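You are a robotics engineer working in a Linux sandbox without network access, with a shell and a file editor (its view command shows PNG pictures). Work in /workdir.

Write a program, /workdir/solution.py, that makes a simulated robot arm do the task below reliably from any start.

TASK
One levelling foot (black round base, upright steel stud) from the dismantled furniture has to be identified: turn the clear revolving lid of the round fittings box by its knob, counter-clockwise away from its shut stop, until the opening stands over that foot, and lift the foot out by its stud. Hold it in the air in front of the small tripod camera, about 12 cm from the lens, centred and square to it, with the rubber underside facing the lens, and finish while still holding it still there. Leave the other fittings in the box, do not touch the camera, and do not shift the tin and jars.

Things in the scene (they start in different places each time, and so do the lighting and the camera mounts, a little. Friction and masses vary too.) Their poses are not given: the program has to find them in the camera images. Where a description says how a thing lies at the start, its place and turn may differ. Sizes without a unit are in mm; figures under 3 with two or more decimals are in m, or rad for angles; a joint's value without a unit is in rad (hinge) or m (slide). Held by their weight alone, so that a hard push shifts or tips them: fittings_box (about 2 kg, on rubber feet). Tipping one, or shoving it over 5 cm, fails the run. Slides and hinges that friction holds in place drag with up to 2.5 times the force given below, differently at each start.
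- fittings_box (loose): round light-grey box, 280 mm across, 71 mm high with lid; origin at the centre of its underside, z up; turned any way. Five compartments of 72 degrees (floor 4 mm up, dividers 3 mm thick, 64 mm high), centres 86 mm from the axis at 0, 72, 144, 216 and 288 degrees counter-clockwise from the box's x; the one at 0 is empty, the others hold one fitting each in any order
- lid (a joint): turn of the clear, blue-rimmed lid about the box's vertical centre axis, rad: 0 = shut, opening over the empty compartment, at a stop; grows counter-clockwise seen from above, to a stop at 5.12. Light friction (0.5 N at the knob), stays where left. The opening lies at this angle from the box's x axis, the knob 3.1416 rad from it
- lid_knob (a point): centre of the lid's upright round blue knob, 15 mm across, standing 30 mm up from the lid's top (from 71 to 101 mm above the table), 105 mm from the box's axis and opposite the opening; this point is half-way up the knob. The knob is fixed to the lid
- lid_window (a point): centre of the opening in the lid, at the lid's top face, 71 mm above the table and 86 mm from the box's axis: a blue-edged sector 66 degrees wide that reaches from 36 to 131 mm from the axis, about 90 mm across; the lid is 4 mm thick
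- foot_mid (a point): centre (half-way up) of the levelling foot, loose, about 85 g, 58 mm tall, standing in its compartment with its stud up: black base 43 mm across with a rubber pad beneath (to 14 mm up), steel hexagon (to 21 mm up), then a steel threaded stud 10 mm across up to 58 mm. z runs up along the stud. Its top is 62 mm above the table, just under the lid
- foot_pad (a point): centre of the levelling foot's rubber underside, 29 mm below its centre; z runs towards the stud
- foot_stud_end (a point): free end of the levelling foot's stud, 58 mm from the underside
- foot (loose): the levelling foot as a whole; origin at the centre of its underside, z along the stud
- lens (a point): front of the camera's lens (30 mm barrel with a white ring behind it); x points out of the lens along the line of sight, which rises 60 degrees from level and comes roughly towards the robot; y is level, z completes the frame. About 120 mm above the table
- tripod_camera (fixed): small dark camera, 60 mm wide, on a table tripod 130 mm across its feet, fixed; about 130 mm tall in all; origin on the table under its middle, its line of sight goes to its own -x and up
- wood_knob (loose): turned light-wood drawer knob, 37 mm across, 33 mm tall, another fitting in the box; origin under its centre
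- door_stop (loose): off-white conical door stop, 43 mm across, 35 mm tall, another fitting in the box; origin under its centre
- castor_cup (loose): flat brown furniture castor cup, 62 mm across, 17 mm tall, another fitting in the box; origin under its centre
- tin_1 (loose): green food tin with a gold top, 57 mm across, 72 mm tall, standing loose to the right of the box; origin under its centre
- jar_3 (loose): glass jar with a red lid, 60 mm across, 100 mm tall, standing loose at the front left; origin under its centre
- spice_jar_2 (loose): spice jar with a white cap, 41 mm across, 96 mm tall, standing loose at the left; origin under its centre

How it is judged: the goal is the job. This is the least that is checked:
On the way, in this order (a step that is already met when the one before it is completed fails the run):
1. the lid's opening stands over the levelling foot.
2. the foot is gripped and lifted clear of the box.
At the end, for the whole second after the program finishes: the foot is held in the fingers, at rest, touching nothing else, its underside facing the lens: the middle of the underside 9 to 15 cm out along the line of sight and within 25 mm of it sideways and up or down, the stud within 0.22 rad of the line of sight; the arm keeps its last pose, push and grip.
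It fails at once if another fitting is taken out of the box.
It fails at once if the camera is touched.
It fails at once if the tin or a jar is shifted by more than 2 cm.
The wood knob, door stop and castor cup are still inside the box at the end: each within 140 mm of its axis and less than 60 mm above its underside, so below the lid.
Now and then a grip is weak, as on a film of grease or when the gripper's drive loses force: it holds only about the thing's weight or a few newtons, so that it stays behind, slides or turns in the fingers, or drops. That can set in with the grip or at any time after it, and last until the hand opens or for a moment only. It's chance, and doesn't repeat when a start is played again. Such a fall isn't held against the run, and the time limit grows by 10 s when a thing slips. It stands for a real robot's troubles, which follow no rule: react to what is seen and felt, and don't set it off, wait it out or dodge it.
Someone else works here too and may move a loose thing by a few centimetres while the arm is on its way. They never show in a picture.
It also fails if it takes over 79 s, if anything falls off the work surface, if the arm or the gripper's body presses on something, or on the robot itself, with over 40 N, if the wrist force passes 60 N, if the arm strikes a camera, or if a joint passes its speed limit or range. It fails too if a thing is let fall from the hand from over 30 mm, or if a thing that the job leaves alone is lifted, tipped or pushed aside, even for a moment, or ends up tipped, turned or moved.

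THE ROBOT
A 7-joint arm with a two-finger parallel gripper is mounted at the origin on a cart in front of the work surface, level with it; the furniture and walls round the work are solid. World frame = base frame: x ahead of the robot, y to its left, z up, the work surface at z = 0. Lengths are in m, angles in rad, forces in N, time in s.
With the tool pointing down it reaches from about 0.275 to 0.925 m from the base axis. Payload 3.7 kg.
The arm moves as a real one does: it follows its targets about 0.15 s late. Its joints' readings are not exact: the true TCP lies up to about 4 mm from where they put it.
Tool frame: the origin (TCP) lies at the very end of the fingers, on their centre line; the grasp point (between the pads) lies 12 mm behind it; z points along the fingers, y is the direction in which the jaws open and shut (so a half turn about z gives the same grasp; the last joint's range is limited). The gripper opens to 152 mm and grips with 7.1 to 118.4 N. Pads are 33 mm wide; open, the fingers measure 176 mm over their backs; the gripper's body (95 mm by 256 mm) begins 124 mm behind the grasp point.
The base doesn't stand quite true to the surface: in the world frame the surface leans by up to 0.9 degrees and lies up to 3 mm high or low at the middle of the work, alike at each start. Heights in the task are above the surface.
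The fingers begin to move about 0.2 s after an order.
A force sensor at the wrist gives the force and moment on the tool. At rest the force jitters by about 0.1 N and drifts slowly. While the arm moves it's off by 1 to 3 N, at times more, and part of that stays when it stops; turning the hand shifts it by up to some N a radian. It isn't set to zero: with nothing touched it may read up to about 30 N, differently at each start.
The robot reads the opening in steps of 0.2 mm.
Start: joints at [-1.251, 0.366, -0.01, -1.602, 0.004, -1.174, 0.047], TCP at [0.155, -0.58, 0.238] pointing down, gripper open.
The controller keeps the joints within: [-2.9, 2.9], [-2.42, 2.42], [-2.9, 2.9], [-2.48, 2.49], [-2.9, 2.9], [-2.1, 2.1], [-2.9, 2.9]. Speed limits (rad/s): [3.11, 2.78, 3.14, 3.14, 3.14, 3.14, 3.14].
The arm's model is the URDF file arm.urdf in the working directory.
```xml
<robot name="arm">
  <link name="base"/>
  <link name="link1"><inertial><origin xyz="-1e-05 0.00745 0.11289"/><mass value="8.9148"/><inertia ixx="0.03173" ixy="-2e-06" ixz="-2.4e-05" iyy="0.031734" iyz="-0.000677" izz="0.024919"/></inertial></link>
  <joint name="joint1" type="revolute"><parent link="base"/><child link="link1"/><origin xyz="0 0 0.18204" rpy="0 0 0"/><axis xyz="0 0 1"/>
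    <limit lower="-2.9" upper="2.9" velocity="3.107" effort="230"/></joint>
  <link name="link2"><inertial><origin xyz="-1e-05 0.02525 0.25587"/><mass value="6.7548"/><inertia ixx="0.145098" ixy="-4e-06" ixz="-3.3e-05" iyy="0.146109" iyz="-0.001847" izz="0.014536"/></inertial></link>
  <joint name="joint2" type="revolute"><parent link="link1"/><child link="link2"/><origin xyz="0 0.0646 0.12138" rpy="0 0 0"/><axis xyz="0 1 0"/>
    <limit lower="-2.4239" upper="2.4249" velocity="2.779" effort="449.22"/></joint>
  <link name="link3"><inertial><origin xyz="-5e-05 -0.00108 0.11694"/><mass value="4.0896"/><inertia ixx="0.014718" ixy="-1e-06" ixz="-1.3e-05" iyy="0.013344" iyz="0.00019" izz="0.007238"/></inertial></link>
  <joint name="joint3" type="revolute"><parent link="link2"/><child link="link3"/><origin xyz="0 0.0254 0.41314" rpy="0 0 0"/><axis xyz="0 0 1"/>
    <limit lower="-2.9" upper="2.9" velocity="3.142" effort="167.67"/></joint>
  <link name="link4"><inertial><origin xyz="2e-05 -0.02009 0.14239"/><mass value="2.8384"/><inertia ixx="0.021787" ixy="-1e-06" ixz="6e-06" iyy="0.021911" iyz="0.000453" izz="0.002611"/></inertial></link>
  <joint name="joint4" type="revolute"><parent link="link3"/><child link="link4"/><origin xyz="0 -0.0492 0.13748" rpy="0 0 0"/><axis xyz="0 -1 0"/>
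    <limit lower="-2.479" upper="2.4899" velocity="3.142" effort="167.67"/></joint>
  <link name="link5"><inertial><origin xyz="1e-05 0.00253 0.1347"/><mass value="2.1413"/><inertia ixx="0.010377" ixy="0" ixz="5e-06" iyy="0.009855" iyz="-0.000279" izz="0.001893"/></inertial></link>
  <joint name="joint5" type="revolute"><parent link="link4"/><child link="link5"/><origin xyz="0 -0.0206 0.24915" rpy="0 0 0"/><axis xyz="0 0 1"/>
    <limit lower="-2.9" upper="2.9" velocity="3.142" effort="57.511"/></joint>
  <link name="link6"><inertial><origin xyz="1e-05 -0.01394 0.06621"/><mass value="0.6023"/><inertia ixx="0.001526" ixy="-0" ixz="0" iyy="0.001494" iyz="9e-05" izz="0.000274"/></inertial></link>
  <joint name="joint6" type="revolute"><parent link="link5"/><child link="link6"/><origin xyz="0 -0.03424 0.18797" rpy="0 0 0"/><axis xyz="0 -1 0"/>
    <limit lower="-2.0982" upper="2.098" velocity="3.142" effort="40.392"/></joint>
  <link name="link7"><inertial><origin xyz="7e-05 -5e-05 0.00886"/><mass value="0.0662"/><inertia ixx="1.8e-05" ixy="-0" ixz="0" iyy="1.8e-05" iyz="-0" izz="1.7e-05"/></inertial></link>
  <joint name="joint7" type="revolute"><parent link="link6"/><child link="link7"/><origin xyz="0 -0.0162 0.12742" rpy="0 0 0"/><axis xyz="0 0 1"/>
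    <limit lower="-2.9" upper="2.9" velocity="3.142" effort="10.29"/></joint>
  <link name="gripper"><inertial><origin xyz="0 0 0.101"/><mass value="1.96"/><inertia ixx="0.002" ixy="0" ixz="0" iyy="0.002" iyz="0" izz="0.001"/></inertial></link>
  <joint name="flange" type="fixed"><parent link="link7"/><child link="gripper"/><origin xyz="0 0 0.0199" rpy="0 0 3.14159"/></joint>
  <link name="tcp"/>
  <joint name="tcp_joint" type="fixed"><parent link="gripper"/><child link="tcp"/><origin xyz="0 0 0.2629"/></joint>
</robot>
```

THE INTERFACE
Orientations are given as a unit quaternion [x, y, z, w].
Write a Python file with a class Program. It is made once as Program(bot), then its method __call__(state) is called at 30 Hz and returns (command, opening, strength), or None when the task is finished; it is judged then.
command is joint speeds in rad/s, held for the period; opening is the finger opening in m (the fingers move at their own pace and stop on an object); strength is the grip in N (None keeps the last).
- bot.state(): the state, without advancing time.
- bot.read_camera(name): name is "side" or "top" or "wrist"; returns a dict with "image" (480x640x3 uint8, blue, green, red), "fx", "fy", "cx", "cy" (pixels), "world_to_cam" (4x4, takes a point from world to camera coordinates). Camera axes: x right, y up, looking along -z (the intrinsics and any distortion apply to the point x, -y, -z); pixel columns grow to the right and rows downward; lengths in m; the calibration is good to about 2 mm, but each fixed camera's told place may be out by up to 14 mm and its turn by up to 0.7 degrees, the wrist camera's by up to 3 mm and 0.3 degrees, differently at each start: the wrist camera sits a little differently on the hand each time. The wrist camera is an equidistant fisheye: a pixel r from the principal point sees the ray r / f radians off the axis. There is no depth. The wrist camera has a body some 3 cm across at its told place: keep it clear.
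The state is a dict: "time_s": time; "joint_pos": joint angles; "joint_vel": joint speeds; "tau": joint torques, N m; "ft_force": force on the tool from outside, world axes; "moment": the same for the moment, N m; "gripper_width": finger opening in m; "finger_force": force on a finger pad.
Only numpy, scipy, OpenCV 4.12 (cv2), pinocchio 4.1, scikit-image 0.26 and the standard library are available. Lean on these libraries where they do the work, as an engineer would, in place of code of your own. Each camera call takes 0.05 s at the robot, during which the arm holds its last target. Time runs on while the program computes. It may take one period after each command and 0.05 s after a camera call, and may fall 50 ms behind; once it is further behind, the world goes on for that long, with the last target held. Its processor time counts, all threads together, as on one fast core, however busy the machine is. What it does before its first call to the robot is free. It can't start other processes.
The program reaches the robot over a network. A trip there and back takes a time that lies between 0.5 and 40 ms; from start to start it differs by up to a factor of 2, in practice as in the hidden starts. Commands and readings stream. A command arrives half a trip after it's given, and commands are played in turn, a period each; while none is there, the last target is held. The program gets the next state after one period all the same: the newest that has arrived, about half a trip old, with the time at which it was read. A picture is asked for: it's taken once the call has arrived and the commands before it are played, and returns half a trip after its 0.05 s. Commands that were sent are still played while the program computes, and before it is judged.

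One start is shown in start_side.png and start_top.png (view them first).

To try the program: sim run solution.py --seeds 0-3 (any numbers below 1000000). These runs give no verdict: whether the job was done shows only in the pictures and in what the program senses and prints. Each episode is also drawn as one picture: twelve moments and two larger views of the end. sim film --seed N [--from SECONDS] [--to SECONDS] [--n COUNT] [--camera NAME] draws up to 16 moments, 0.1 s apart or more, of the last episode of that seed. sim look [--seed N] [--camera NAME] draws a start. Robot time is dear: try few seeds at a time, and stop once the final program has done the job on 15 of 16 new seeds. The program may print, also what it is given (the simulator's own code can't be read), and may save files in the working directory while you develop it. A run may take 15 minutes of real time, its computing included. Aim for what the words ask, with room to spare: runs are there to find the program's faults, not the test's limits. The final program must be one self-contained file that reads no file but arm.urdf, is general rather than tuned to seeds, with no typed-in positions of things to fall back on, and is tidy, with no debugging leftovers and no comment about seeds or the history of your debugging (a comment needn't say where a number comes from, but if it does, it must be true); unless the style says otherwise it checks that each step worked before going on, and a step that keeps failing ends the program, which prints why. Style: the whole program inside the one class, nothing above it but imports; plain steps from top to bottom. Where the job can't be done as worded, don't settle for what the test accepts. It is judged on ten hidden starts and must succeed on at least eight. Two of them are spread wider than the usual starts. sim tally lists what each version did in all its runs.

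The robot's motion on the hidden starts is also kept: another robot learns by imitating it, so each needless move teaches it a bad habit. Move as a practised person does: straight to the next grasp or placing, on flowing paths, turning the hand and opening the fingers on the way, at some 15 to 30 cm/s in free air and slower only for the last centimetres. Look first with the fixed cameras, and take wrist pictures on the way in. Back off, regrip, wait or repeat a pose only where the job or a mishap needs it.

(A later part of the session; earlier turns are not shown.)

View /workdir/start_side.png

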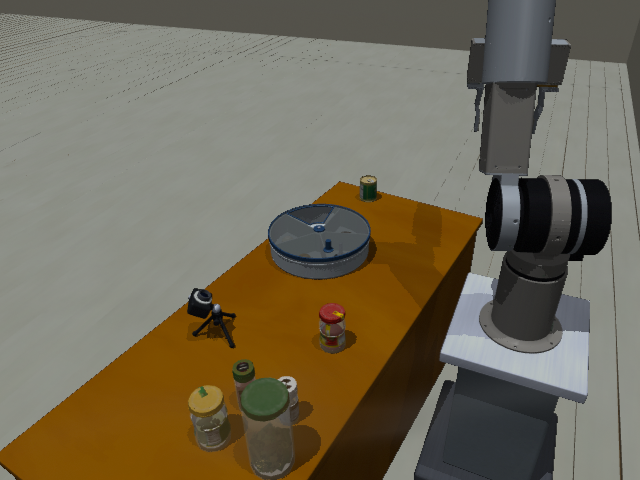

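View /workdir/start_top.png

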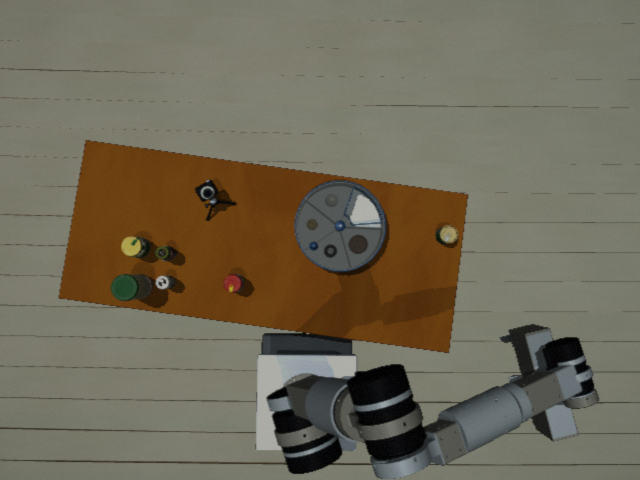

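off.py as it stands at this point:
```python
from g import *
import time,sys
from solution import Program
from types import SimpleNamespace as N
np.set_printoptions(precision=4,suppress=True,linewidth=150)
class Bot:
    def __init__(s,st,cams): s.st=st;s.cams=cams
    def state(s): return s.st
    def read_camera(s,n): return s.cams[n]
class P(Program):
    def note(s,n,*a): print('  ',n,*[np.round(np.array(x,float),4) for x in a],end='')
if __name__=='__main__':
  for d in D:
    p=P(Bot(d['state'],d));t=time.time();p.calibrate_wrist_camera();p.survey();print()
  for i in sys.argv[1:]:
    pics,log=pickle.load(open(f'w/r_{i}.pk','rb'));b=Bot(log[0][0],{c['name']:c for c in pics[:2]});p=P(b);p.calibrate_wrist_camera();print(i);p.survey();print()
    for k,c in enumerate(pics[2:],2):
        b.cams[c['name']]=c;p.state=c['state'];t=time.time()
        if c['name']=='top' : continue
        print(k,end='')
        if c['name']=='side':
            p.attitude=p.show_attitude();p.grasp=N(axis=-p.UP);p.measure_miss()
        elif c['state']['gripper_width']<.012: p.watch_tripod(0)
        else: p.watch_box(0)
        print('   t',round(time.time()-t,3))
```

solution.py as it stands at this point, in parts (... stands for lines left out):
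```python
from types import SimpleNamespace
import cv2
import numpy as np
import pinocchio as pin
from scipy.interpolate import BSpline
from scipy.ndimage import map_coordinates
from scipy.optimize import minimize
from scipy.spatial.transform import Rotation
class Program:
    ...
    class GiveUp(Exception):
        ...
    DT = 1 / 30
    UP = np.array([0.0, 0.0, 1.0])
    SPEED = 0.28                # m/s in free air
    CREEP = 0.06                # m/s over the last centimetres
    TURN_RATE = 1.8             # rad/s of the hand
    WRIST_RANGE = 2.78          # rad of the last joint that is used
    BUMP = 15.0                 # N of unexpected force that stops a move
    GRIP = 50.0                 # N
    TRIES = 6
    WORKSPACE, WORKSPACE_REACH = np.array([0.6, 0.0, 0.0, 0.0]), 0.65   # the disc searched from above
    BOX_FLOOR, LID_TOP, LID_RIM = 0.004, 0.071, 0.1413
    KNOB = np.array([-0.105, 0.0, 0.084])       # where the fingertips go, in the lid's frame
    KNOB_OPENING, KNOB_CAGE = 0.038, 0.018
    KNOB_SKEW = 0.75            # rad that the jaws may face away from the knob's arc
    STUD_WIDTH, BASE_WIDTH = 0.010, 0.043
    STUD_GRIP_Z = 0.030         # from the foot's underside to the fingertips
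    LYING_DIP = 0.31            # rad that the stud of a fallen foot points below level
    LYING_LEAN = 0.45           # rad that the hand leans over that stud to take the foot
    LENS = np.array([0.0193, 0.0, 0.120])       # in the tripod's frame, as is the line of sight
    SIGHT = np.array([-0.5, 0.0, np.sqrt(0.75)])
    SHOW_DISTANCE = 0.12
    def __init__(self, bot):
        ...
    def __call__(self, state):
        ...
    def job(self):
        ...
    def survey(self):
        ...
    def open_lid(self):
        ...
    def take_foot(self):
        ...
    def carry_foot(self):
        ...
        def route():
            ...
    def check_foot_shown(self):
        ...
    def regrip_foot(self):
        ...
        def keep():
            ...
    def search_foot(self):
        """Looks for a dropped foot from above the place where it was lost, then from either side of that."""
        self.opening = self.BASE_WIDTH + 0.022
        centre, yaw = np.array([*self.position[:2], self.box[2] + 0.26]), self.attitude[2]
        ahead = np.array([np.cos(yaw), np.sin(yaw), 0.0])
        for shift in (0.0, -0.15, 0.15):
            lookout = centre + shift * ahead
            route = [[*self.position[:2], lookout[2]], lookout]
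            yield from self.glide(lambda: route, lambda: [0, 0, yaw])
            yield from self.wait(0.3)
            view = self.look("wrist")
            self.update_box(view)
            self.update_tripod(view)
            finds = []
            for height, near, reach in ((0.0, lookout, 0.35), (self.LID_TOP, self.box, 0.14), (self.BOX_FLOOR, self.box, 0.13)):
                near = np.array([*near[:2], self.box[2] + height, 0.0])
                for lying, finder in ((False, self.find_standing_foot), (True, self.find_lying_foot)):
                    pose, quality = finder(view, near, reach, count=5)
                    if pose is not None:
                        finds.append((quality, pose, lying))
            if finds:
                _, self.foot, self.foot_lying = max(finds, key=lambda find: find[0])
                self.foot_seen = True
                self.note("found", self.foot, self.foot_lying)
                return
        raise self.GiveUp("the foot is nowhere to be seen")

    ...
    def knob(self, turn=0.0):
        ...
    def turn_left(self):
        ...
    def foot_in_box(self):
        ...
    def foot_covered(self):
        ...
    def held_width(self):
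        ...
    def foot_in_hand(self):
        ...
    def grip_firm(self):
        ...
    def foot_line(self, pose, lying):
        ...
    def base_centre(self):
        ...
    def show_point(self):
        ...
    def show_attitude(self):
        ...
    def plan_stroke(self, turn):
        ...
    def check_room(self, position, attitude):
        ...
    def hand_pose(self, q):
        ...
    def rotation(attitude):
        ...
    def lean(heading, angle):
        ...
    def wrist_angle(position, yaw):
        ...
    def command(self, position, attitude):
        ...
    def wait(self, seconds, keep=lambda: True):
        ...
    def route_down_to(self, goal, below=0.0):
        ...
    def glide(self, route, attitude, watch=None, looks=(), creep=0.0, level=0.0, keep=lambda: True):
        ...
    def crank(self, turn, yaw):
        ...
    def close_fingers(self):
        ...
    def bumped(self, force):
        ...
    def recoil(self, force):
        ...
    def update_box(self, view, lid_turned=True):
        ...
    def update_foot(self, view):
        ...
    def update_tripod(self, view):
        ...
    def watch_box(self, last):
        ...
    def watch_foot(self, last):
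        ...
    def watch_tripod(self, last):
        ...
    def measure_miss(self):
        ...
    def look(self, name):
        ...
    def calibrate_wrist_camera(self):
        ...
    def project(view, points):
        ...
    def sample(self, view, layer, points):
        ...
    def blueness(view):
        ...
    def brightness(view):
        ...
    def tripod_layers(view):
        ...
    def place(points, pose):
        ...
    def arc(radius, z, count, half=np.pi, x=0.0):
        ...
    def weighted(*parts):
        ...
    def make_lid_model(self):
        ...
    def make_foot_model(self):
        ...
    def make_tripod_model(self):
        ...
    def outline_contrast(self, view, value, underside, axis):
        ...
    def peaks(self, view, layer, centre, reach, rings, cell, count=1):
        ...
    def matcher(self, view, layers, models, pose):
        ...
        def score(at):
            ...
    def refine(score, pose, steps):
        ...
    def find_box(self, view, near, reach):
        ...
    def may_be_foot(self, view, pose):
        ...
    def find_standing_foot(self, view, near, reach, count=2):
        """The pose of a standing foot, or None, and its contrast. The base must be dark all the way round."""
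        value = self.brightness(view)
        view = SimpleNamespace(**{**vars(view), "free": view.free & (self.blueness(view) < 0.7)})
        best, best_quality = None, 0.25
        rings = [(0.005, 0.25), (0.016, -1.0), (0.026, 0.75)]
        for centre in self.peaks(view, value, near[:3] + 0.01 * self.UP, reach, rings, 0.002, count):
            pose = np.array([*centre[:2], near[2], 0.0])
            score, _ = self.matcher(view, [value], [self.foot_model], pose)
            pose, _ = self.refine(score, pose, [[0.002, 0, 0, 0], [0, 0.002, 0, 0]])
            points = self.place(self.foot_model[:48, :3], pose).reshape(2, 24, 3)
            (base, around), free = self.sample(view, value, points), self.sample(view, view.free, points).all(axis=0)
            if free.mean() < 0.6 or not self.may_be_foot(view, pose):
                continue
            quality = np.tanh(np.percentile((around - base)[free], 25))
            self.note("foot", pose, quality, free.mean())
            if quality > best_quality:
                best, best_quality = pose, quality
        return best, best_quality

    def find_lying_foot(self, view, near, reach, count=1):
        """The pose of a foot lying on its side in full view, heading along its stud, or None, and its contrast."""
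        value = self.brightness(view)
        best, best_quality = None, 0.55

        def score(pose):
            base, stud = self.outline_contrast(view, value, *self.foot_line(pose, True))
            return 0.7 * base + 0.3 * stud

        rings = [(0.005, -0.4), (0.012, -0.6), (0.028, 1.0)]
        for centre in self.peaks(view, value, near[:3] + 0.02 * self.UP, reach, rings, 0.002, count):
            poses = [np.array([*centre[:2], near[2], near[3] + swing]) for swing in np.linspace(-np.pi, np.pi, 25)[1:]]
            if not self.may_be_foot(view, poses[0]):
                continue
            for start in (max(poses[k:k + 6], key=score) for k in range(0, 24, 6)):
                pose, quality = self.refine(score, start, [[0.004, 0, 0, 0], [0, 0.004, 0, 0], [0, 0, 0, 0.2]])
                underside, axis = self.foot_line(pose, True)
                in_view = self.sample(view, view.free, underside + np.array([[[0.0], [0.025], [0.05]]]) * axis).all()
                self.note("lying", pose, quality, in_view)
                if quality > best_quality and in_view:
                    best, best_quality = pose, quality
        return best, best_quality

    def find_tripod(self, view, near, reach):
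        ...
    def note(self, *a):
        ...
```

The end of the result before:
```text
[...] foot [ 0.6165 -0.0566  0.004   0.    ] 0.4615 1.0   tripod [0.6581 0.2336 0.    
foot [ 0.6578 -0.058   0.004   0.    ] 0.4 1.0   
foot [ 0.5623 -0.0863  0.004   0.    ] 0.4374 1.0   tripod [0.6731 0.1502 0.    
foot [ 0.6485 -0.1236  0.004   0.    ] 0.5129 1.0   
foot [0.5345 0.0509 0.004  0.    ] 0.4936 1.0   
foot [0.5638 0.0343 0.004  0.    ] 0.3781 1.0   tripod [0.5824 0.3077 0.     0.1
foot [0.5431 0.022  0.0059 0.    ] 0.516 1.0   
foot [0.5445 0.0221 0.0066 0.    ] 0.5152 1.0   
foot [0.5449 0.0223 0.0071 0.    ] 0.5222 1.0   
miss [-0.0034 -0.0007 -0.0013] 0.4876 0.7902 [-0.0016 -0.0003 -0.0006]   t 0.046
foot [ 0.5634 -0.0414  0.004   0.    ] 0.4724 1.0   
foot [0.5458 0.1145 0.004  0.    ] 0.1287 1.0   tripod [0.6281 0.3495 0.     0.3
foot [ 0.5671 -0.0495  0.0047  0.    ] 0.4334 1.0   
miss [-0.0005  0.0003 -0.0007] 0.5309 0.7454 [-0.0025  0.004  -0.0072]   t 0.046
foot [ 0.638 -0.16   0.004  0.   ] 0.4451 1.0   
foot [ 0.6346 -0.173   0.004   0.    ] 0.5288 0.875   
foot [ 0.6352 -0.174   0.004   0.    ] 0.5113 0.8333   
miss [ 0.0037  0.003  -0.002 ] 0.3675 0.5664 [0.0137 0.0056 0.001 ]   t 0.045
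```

```bash
cd /workdir; python3 - <<'E'
s=open('solution.py').read()
def R(a,b):
    global s
    assert s.count(a)==1,a
    s=s.replace(a,b)
R('''                underside, axis = self.foot_line(pose, True)
                in_view = self.sample(view, view.free, underside + np.array([[[0.0], [0.025], [0.05]]]) * axis).all()
                self.note("lying", pose, quality, in_view)
                if quality > best_quality and in_view:
                    best, best_quality = pose, quality
        return best, best_quality
''','''                if quality > best_quality:
                    best, best_quality = pose, quality
        if best is not None:
            self.note("lying", best, best_quality)
            underside, axis = self.foot_line(best, True)
            if self.sample(view, view.free, underside + np.array([[[0.0], [0.025], [0.05]]]) * axis).all():
                return best, best_quality
        return None, 0.0
''')
R('''            for height, near, reach in ((0.0, lookout, 0.35), (self.LID_TOP, self.box, 0.14), (self.BOX_FLOOR, self.box, 0.13)):
''','''            for height, near, reach, needed in ((0.0, lookout, 0.26, 0.63), (self.LID_TOP, self.box, 0.14, 0.55),
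                                                (self.BOX_FLOOR, self.box, 0.13, 0.35)):
''')
R("                    if pose is not None:\n                        finds","                    if pose is not None and quality > needed:\n                        finds")
open('solution.py','w').write(s)
E
cat > dry.py <<'E'
from off import *
import sys
rng=np.random.default_rng(0)
class K(Program):
    def watch_box(s,last): return True
    def watch_foot(s,last): return True
    def watch_tripod(s,last): return True
def run(p,g,st):
    for v,o,f in g:
        w=p.held_width() if o==0 else o
        p.state=dict(p.state,gripper_width=w,finger_force=50.,joint_pos=p.q)
        T=p.hand_pose(p.q);e=np.linalg.norm(T[:3,3]-p.position)+.1*np.linalg.norm(pin.log3(T[:3,:3].T@p.rotation(p.attitude)))
        body=(np.array([[x,y,z] for x in(-.048,.048) for y in(-.128,.128) for z in(-.136,-.24)])@T[:3,:3].T+T[:3,3])[:,2].min()
        st.append(np.r_[e,abs(v).max(),abs(p.q[6]),abs(p.q[5]),abs(p.q[4]),abs(p.q[3]),abs(p.q[2]),-body])
out=[];mode=sys.argv[1]
for n in range(150):
    p=K(Bot(D[0]['state'],{}));p.lens_seen=True
    p.box=np.array([rng.uniform(.43,.65),rng.uniform(-.35,.12),0,rng.uniform(-np.pi,np.pi)]);k=rng.integers(1,5)
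    p.foot=np.r_[p.place(np.array([.086,0,.004]),p.box+[0,0,0,k*1.2566-rng.uniform(0,.12)]),0]
    p.tripod=np.array([rng.uniform(.53,.72),rng.uniform(.12,.4),0,rng.uniform(0,.75)]);st=[]
    two=p.plan_stroke(p.turn_left()) is None
    run(p,p.open_lid(),st);run(p,p.take_foot(),st);run(p,p.carry_foot(),st)
    if mode=='l':
        st=[];p.foot=np.array([rng.uniform(.42,.68),rng.uniform(-.2,.2),0,rng.uniform(-np.pi,np.pi)]);p.foot_lying=True;p.check_room=lambda *a:0
        yaw=p.attitude[2];r=[p.position,p.foot[:3]+[0,0,.26]];run(p,p.glide(lambda:r,lambda:[0,0,yaw]),st)
        run(p,p.take_foot(),st);run(p,p.carry_foot(),st)
    m=np.max(st,0);out.append(np.r_[m,len(st)/30,two])
    if m[0]>.003: print(n,m.round(3),p.box,k,p.foot,p.tripod,np.argmax(np.array(st)[:,0])/len(st),st[-1][0].round(3))
print('err v q7 q6 q5 q4 q3 -body t two');print(np.max(out,0),'\n',np.mean(out,0))
E
python3 dry.py n; python3 dry.py l
```

```text
err v q7 q6 q5 q4 q3 -body t two
[ 0.      2.3726  2.8393  1.2873  0.7077  2.4171  0.4986 -0.17   15.4667  1.    ] 
 [ 0.      1.6566  2.2336  1.177   0.3586  2.1781  0.3176 -0.17   10.9802  0.0533]
0 [ 0.003  2.514  2.108  1.72   1.094  1.888  0.516 -0.115] [ 0.5701 -0.2232  0.     -1.7131] 1 [0.5613 0.174  0.     1.9846] [0.7034 0.2899 0.     0.5471] 0.8064516129032258 0.0
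1 [ 0.048  2.445  1.993  1.581  1.313  2.439  0.708 -0.123] [ 0.4306  0.053   0.     -1.7495] 1 [ 0.4979 -0.0309  0.     -2.9637] [0.5634 0.3617 0.     0.4061] 0.6368159203980099 0.0
8 [ 0.063  2.514  2.013  1.858  1.184  2.439  0.884 -0.118] [ 0.5212 -0.0048  0.      6.3513] 4 [0.4238 0.1455 0.     3.0234] [0.6685 0.3797 0.     0.7259] 0.8134715025906736 0.0
13 [ 0.02   2.514  1.318  1.439  1.57   2.345  0.252 -0.115] [0.5678 0.1008 0.     1.6383] 2 [ 0.5257  0.164   0.     -2.871 ] [0.6428 0.3575 0.     0.1091] 0.7664670658682635 0.0
16 [ 0.009  2.514  1.816  1.653  1.147  2.101  0.616 -0.115] [ 0.6239 -0.11    0.      2.7656] 3 [0.5937 0.1834 0.     2.6748] [0.5647 0.3664 0.     0.6093] 0.7888888888888889 0.0
17 [ 0.036  2.514  2.86   1.434  1.385  1.983  0.498 -0.115] [0.5946 0.0545 0.     3.4327] 4 [0.5228 0.1641 0.     0.3858] [0.6573 0.3201 0.     0.1253] 0.9759036144578314 0.036
18 [ 0.036  2.514  2.86   1.577  1.452  1.9    0.488 -0.115] [ 0.5572 -0.2588  0.      5.1912] 4 [0.6209 0.1913 0.     0.5647] [0.7166 0.28   0.     0.0048] 0.9933333333333333 0.036
19 [ 0.023  2.514  2.824  1.838  1.002  2.196  0.365 -0.115] [ 0.5003 -0.2619  0.      4.8424] 3 [ 0.4388 -0.      0.      1.5337] [0.6398 0.2886 0.     0.7218] 0.3707865168539326 0.0
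21 [ 0.03   2.11   2.86   1.33   1.247  2.079  0.658 -0.115] [ 0.458  -0.3154  0.      0.9778] 3 [ 0.5952 -0.0728  0.      1.325 ] [0.6505 0.259  0.     0.1227] 0.9666666666666667 0.029
23 [ 0.049  2.514  2.86   1.45   1.668  1.992  0.391 -0.115] [ 0.6062 -0.1238  0.      3.1663] 1 [ 0.6371 -0.0473  0.     -1.0961] [0.6545 0.3758 0.     0.049 ] 0.9829787234042553 0.048
26 [ 0.005  2.226  2.86   1.577  1.256  1.81   0.426 -0.115] [0.5848 0.0359 0.     4.2451] 1 [ 0.6159  0.1655  0.     -0.1499] [0.7161 0.3927 0.     0.3778] 0.9947089947089947 0.005
27 [ 0.012  2.366  2.86   1.565  1.     2.132  0.482 -0.115] [ 0.62   -0.0203  0.      3.6515] 4 [ 0.4392 -0.0095  0.     -0.449 ] [0.6384 0.1463 0.     0.2935] 0.9689119170984456 0.011
28 [ 0.006  2.104  2.86   1.502  1.201  1.945  0.392 -0.115] [ 0.5232 -0.0744  0.      0.0724] 2 [0.4305 0.0846 0.     0.4337] [0.6865 0.3711 0.     0.4375] 0.9695431472081218 0.006
29 [ 0.018  2.047  2.86   1.547  1.006  2.198  0.55  -0.115] [ 0.6117 -0.0999  0.      6.8869] 4 [ 0.6158 -0.0243  0.      0.5553] [0.5966 0.1679 0.     0.2938] 0.9704142011834319 0.016
31 [ 0.068  2.514  2.202  1.781  1.167  2.439  0.878 -0.118] [ 0.4686 -0.0328  0.      0.3671] 1 [ 0.4262 -0.1347  0.      2.4091] [0.7093 0.1758 0.     0.3841] 0.602803738317757 0.0
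32 [ 0.005  1.792  2.86   1.571  1.112  1.971  0.454 -0.115] [ 0.6036 -0.0883  0.      3.2931] 4 [ 0.5789 -0.1705  0.     -1.5934] [0.6655 0.3207 0.     0.4845] 0.9962546816479401 0.005
33 [ 0.018  2.514  2.86   1.583  0.97   2.19   0.563 -0.115] [ 0.5564 -0.1647  0.      6.7624] 3 [ 0.4555 -0.075   0.      1.3567] [0.5589 0.2852 0.     0.5222] 0.3804347826086957 0.013
35 [ 0.016  2.044  2.86   1.627  1.05   2.146  0.563 -0.115] [ 0.6446 -0.2995  0.      4.69  ] 4 [ 0.6087 -0.1669  0.     -0.9252] [0.5741 0.3297 0.     0.4828] 0.976 0.015
37 [ 0.029  2.401  2.86   1.664  1.41   1.914  0.472 -0.115] [0.5798 0.0434 0.     2.8042] 1 [ 0.6145 -0.1653  0.     -0.4659] [0.7035 0.3504 0.     0.1343] 0.9957805907172996 0.029
38 [ 0.046  2.122  2.86   1.536  1.44   2.052  0.559 -0.115] [ 0.5173 -0.255   0.      7.7893] 4 [ 0.636  -0.1308  0.      0.5427] [0.5914 0.3974 0.     0.1985] 0.9955555555555555 0.046
40 [ 0.004  1.974  2.86   1.628  1.039  2.044  0.435 -0.115] [ 0.5462 -0.2435  0.      2.9432] 1 [ 0.4486  0.05    0.     -0.5406] [0.6318 0.3081 0.     0.5704] 0.995260663507109 0.004
41 [ 0.026  2.514  2.86   1.412  1.178  2.117  0.565 -0.115] [ 0.5651 -0.0238  0.      1.7177] 1 [0.4796 0.0781 0.     1.2297] [0.6288 0.2496 0.     0.2151] 0.9620253164556962 0.024
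42 [ 0.073  2.514  2.355  1.545  1.326  2.301  0.345 -0.115] [0.473  0.1068 0.     3.4996] 2 [0.4606 0.0846 0.     2.1621] [0.6224 0.2533 0.     0.1937] 0.8532608695652174 0.0
43 [ 0.004  2.514  1.357  1.514  1.365  2.067  0.221 -0.115] [ 0.5791 -0.1767  0.      4.19  ] 3 [ 0.648   0.1579  0.     -2.8383] [0.7079 0.2285 0.     0.1236] 0.7310344827586207 0.0
44 [ 0.01   2.158  2.86   1.685  0.901  2.177  0.504 -0.115] [ 0.4736 -0.0509  0.      3.0605] 1 [ 0.4764 -0.1699  0.      0.3207] [0.5524 0.2617 0.     0.6116] 0.9671361502347418 0.009
45 [ 0.025  2.286  2.86   1.45   1.104  2.21   0.62  -0.115] [ 0.4722 -0.3183  0.      5.4002] 3 [0.5139 0.0308 0.     0.1748] [0.6057 0.2023 0.     0.2078] 0.9651162790697675 0.022
46 [ 0.021  2.204  2.86   1.411  1.188  2.067  0.545 -0.115] [ 0.5082 -0.0504  0.      4.8397] 3 [0.4988 0.0183 0.     0.7059] [0.6485 0.2857 0.     0.2552] 0.9664804469273743 0.02
49 [ 0.014  1.942  2.86   1.635  0.917  2.221  0.598 -0.115] [ 0.6355 -0.1433  0.      6.6971] 4 [ 0.4572 -0.1945  0.     -0.4154] [0.5648 0.2029 0.     0.4308] 0.9638009049773756 0.012
53 [ 0.017  2.127  2.86   1.442  1.16   2.047  0.519 -0.115] [ 0.4895 -0.0335  0.      5.3914] 4 [ 0.4517 -0.1694  0.      0.2151] [0.7001 0.1676 0.     0.1124] 0.9702970297029703 0.016
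54 [ 0.036  2.514  2.86   1.389  1.168  2.246  0.643 -0.115] [ 0.4665  0.0294  0.     -0.5311] 2 [ 0.4933  0.1707  0.     -0.5204] [0.5711 0.2197 0.     0.1671] 0.9702380952380952 0.033
57 [ 0.105  2.514  1.796  1.697  1.267  2.439  0.532 -0.123] [ 0.4885 -0.3471  0.      3.8336] 2 [ 0.45    0.0677  0.     -3.1001] [0.6548 0.3125 0.     0.4397] 0.5837837837837838 0.0
59 [ 0.006  2.514  2.848  1.806  0.996  1.991  0.351 -0.115] [ 0.5771 -0.1482  0.     -1.0933] 1 [0.5125 0.166  0.     1.5805] [0.6725 0.1659 0.     0.517 ] 0.782312925170068 0.0
61 [ 0.038  2.51   2.86   1.457  1.388  2.027  0.554 -0.115] [0.4844 0.029  0.     0.8558] 1 [ 0.5022 -0.0493  0.     -0.0364] [0.6443 0.3411 0.     0.1406] 0.9855769230769231 0.038
62 [ 0.016  2.514  1.387  1.705  1.136  2.343  0.164 -0.115] [0.5339 0.0366 0.     0.3651] 2 [ 0.5242  0.1882  0.     -2.6929] [0.5443 0.1226 0.     0.2196] 0.7432432432432432 0.0
63 [ 0.025  2.514  2.86   1.437  1.101  2.203  0.55  -0.115] [ 0.6019 -0.1266  0.      2.6689] 4 [ 0.5292  0.1849  0.     -0.2585] [0.6024 0.1882 0.     0.2208] 0.9746835443037974 0.023
64 [ 0.013  2.514  2.86   1.655  0.952  2.138  0.462 -0.115] [ 0.639  -0.3356  0.     -0.2809] 2 [ 0.5063 -0.1017  0.      1.4163] [0.5718 0.2814 0.     0.5965] 0.37967914438502676 0.009
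65 [ 0.008  2.022  2.86   1.519  1.219  1.958  0.434 -0.115] [ 0.5347 -0.2799  0.     -1.412 ] 1 [ 0.4599 -0.1097  0.     -0.292 ] [0.6935 0.3693 0.     0.3826] 0.9957446808510638 0.008
70 [ 0.003  2.514  2.397  1.709  1.71   2.396  0.411 -0.115] [0.5223 0.1142 0.     3.1566] 3 [ 0.4719 -0.1862  0.      3.0601] [0.5816 0.2784 0.     0.4845] 0.6727272727272727 0.0
74 [ 0.012  2.348  2.86   1.484  1.161  2.004  0.402 -0.115] [ 0.4331 -0.2975  0.      0.3951] 2 [ 0.5177  0.1763  0.     -0.931 ] [0.7067 0.1871 0.     0.203 ] 0.9792746113989638 0.012
75 [ 0.015  1.993  2.86   1.608  0.972  2.207  0.586 -0.115] [ 0.5248 -0.2097  0.      5.4738] 2 [ 0.5168 -0.1154  0.     -0.5702] [0.5459 0.3042 0.     0.5375] 0.9737991266375546 0.014
76 [ 0.045  2.514  2.86   1.394  1.515  1.988  0.447 -0.115] [0.5266 0.1178 0.     6.0106] 3 [ 0.5187 -0.0693  0.      0.4425] [0.6607 0.3325 0.     0.0565] 0.9950248756218906 0.045
77 [ 0.033  2.514  2.86   1.428  1.089  2.339  0.684 -0.115] [ 0.5737 -0.2647  0.      3.4721] 3 [ 0.5255  0.1477  0.     -0.3876] [0.533  0.2239 0.     0.2507] 0.9707602339181286 0.03
78 [ 0.028  2.514  2.86   1.416  1.218  2.109  0.52  -0.115] [ 0.6243 -0.0795  0.      0.6961] 1 [ 0.4526  0.1636  0.     -0.607 ] [0.6524 0.1794 0.     0.0976] 0.9672131147540983 0.026
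80 [ 0.004  2.514  1.835  1.705  1.222  2.269  0.468 -0.115] [ 0.5355 -0.0919  0.      1.2217] 2 [ 0.5489  0.1375  0.     -3.1176] [0.6838 0.3741 0.     0.5645] 0.770949720670391 0.0
82 [ 0.018  2.158  2.86   1.405  1.162  2.043  0.518 -0.115] [ 0.5678 -0.1164  0.      1.711 ] 3 [0.6284 0.1335 0.     1.6598] [0.6344 0.3177 0.     0.3385] 0.9741935483870968 0.018
83 [ 0.006  2.511  2.86   1.489  1.217  1.895  0.385 -0.115] [ 0.4835 -0.3385  0.      5.9834] 4 [0.5181 0.0852 0.     1.3155] [0.6999 0.3608 0.     0.4003] 0.9942857142857143 0.006
86 [ 0.004  2.514  2.492  2.053  1.068  2.044  0.127 -0.095] [0.504  0.0092 0.     4.1614] 2 [ 0.5876  0.1636  0.     -1.2808] [0.6034 0.2014 0.     0.7252] 0.028368794326241134 0.0
87 [ 0.013  2.514  2.86   1.575  1.017  2.133  0.469 -0.115] [ 0.5244 -0.0833  0.      2.8143] 3 [ 0.4201 -0.007   0.      0.6786] [0.6439 0.1279 0.     0.2549] 0.9585798816568047 0.012
89 [ 0.007  2.514  2.44   1.758  1.149  2.434  0.743 -0.115] [ 0.4329 -0.2737  0.      3.6613] 4 [ 0.4407 -0.1576  0.      2.2327] [0.6642 0.3106 0.     0.5757] 0.49173553719008267 0.0
92 [ 0.011  2.218  2.86   1.646  0.96   2.143  0.458 -0.115] [0.468  0.0371 0.     3.5874] 2 [ 0.6051 -0.0631  0.      0.9761] [0.5728 0.276  0.     0.5788] 0.9731182795698925 0.01
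94 [ 0.006  1.972  2.86   1.765  0.951  2.081  0.416 -0.115] [ 0.4462 -0.0289  0.      5.6208] 3 [ 0.6428 -0.1688  0.     -0.7331] [0.6364 0.126  0.     0.422 ] 0.9953271028037384 0.006
95 [ 0.01   1.901  2.86   1.599  1.017  2.098  0.434 -0.115] [ 0.4663 -0.1714  0.      0.6226] 3 [ 0.641  -0.0835  0.     -1.4607] [0.6243 0.2421 0.     0.4513] 0.9916666666666667 0.01
96 [ 0.083  2.256  2.678  1.974  0.909  2.439  0.523 -0.123] [ 0.4409 -0.2248  0.     -0.2667] 2 [ 0.4587 -0.1621  0.      2.9574] [0.5649 0.1408 0.     0.6875] 0.65625 0.0
97 [ 0.01   2.069  2.86   1.509  1.127  2.022  0.433 -0.115] [ 0.5767 -0.0089  0.      1.6573] 1 [ 0.4552 -0.1547  0.      0.1398] [0.69   0.237  0.     0.2944] 0.9765258215962441 0.01
98 [ 0.024  2.514  2.86   1.46   1.085  2.21   0.551 -0.115] [ 0.5551 -0.1062  0.      4.4321] 3 [ 0.5658  0.1181  0.     -0.3699] [0.602  0.1918 0.     0.2301] 0.9760479041916168 0.022
99 [ 0.004  1.796  2.86   1.611  1.068  2.01   0.458 -0.115] [ 0.439  -0.2616  0.      2.4264] 4 [ 0.5382 -0.1561  0.     -1.2802] [0.66   0.2854 0.     0.4966] 0.996031746031746 0.004
100 [ 0.091  2.514  2.472  2.042  1.072  2.439  0.507 -0.123] [ 0.5424 -0.1163  0.      2.1192] 3 [ 0.4491  0.1077  0.     -3.0148] [0.6906 0.1943 0.     0.7065] 0.5875706214689266 0.0
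105 [ 0.005  2.514  1.618  1.509  1.313  2.125  0.606 -0.115] [ 0.4612  0.0265  0.     -0.3478] 1 [ 0.6359 -0.0411  0.      2.2963] [0.6443 0.161  0.     0.0396] 0.8131868131868132 0.0
107 [ 0.041  2.514  2.86   1.34   1.288  2.169  0.637 -0.115] [ 0.5816 -0.0277  0.      2.9272] 1 [0.5999 0.1954 0.     1.2677] [0.5526 0.349  0.     0.2591] 0.9741935483870968 0.04
108 [ 0.029  2.514  1.476  1.563  1.25   2.097  0.4   -0.115] [ 0.6295 -0.3437  0.      1.8156] 1 [0.6365 0.0748 0.     3.0263] [0.7124 0.1296 0.     0.0999] 0.7837837837837838 0.0
109 [ 0.028  2.277  2.86   1.36   1.263  2.028  0.569 -0.115] [ 0.5964 -0.0707  0.      1.514 ] 1 [ 0.5622 -0.052   0.      0.6651] [0.6789 0.2275 0.     0.08  ] 0.9774011299435028 0.027
110 [ 0.03   2.514  2.86   1.301  1.338  2.001  0.504 -0.115] [ 0.4337 -0.2725  0.      2.7656] 2 [0.5555 0.1624 0.     1.2752] [0.6509 0.3555 0.     0.2151] 0.9746835443037974 0.03
114 [ 0.006  2.514  2.86   1.591  1.036  2.045  0.421 -0.115] [ 0.469  -0.1244  0.      0.1636] 2 [ 0.5893  0.1143  0.     -1.2972] [0.6621 0.2087 0.     0.3972] 0.995 0.006
115 [ 0.046  2.48   2.86   1.412  1.465  2.05   0.477 -0.115] [ 0.4424 -0.2386  0.      2.7086] 2 [ 0.5495 -0.0676  0.     -0.9587] [0.6549 0.29   0.     0.0238] 0.995475113122172 0.046
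116 [ 0.014  2.082  2.86   1.531  1.037  2.118  0.483 -0.115] [ 0.6411 -0.2732  0.     -0.1383] 2 [ 0.5339  0.1339  0.     -1.1072] [0.5812 0.3176 0.     0.5213] 0.9809523809523809 0.013
117 [ 0.003  1.761  2.86   1.575  1.121  1.961  0.462 -0.115] [ 0.5671 -0.0962  0.     -0.2076] 2 [ 0.545  -0.1214  0.     -1.4454] [0.637  0.3933 0.     0.5877] 0.9962825278810409 0.003
119 [ 0.071  2.514  2.679  1.987  0.879  2.33   0.607 -0.115] [ 0.4774 -0.286   0.      5.6136] 3 [0.5035 0.1372 0.     2.9024] [0.5946 0.1237 0.     0.6987] 0.8238993710691824 0.0
120 [ 0.004  2.514  2.86   1.677  1.1    1.96   0.394 -0.115] [ 0.59   -0.2275  0.      1.1354] 1 [ 0.5144 -0.1234  0.      1.2393] [0.6872 0.2725 0.     0.4931] 0.37823834196891193 0.001
121 [ 0.005  2.324  2.86   1.708  0.967  2.049  0.395 -0.115] [0.4306 0.0184 0.     1.8682] 4 [0.617  0.0144 0.     1.0855] [0.643  0.1495 0.     0.4442] 0.993421052631579 0.005
124 [ 0.012  2.514  2.86   1.625  0.923  2.167  0.47  -0.115] [0.5579 0.0322 0.     2.7142] 4 [ 0.517   0.1533  0.     -1.0419] [0.589  0.121  0.     0.3876] 0.9788359788359788 0.011
126 [ 0.06   2.514  2.86   1.338  1.518  2.17   0.454 -0.115] [ 0.4631 -0.2913  0.      4.2418] 4 [0.4306 0.0504 0.     0.3245] [0.5363 0.3972 0.     0.1839] 0.9948453608247423 0.06
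127 [ 0.033  2.514  2.86   1.381  1.197  2.18   0.742 -0.115] [ 0.5155 -0.0053  0.      3.9667] 1 [ 0.4652 -0.0445  0.      1.1122] [0.6013 0.264  0.     0.1759] 0.9550561797752809 0.029
128 [ 0.065  2.514  2.86   1.366  1.413  2.305  0.715 -0.115] [ 0.4332 -0.285   0.      3.1374] 1 [ 0.4739 -0.0208  0.      0.1496] [0.5405 0.2742 0.     0.0208] 0.983957219251337 0.064
129 [ 0.018  1.812  2.411  1.809  1.081  2.439  0.262 -0.118] [ 0.4576 -0.1343  0.      4.2028] 2 [ 0.4884 -0.1439  0.      2.9469] [0.6001 0.2589 0.     0.5993] 0.6476190476190476 0.0
130 [ 0.047  2.385  2.86   1.435  1.735  1.964  0.401 -0.115] [0.6221 0.0609 0.     3.5492] 3 [ 0.6313 -0.0653  0.      1.0467] [0.6801 0.3902 0.     0.0268] 0.9705882352941176 0.045
131 [ 0.006  2.514  1.837  1.728  1.071  2.212  0.508 -0.115] [ 0.6281 -0.2317  0.      4.3644] 1 [0.6609 0.1389 0.     2.9563] [0.5518 0.2546 0.     0.5392] 0.7816091954022989 0.0
133 [ 0.017  2.133  2.86   1.55   1.014  2.172  0.571 -0.115] [0.5856 0.0745 0.     6.1557] 3 [ 0.6721 -0.0938  0.      1.0084] [0.583  0.2338 0.     0.3811] 0.967741935483871 0.016
134 [ 0.011  2.514  1.406  1.364  1.542  2.005  0.543 -0.115] [ 0.5972 -0.2811  0.      3.4808] 1 [0.637  0.1451 0.     2.8103] [0.699  0.3853 0.     0.1371] 0.8111111111111111 0.0
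135 [ 0.013  2.161  2.86   1.41   1.268  1.87   0.413 -0.115] [ 0.5729 -0.1768  0.      4.3088] 3 [ 0.6589  0.085   0.     -1.0485] [0.7193 0.3222 0.     0.2547] 0.9952380952380953 0.013
137 [ 0.025  2.317  2.86   1.38   1.336  1.991  0.499 -0.115] [ 0.4803  0.0548  0.     -1.82  ] 1 [ 0.4212 -0.0364  0.     -0.412 ] [0.7153 0.2811 0.     0.0988] 0.9722222222222222 0.025
139 [ 0.019  2.232  2.86   1.717  1.08   2.159  0.577 -0.115] [ 0.4333 -0.0265  0.      5.591 ] 2 [ 0.6664 -0.0541  0.     -0.452 ] [0.5614 0.3445 0.     0.4773] 0.9778761061946902 0.018
140 [ 0.037  2.514  2.86   1.604  1.509  1.875  0.466 -0.115] [0.493  0.0281 0.     0.4827] 2 [ 0.6447  0.1165  0.     -0.1839] [0.7035 0.3476 0.     0.0637] 0.9945652173913043 0.037
141 [ 0.005  2.514  2.043  1.408  1.471  1.999  0.512 -0.115] [ 0.5518 -0.1417  0.     -0.3063] 2 [0.5634 0.0474 0.     1.9556] [0.7035 0.2876 0.     0.0736] 0.8307692307692308 0.0
143 [ 0.011  2.514  2.86   1.553  1.079  2.059  0.403 -0.115] [ 0.4326 -0.3254  0.     -0.5396] 2 [0.5186 0.1598 0.     0.9195] [0.6796 0.1397 0.     0.2395] 0.9602649006622517 0.01
145 [ 0.046  2.514  2.86   1.573  1.273  2.211  0.914 -0.115] [0.4723 0.1121 0.     6.6824] 3 [ 0.5925 -0.1161  0.     -0.6482] [0.5448 0.3101 0.     0.1635] 0.9736842105263158 0.042
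146 [ 0.046  2.514  1.247  1.448  1.59   2.382  0.306 -0.115] [ 0.5017 -0.2342  0.      6.6572] 4 [ 0.4969  0.1935  0.     -2.8443] [0.5659 0.3706 0.     0.1151] 0.7730061349693251 0.0
147 [ 0.02   1.96   2.86   1.528  0.987  2.266  0.637 -0.115] [ 0.6144 -0.2731  0.      2.5302] 2 [ 0.5896 -0.0655  0.     -1.5787] [0.5526 0.2255 0.     0.3811] 0.9747899159663865 0.017
149 [ 0.012  2.091  2.86   1.596  1.115  2.045  0.465 -0.115] [ 0.6263 -0.1343  0.      2.8402] 1 [ 0.5773 -0.0197  0.     -0.3637] [0.6047 0.3787 0.     0.5103] 0.9863636363636363 0.012
err v q7 q6 q5 q4 q3 -body t two
[ 0.105   2.5136  2.86    2.0534  1.7348  2.439   0.9137 -0.0952  8.9667  1.    ] 
 [ 0.0147  2.2195  2.4714  1.6156  1.1991  2.1182  0.4475 -0.1149  6.4982  0.0667]
```

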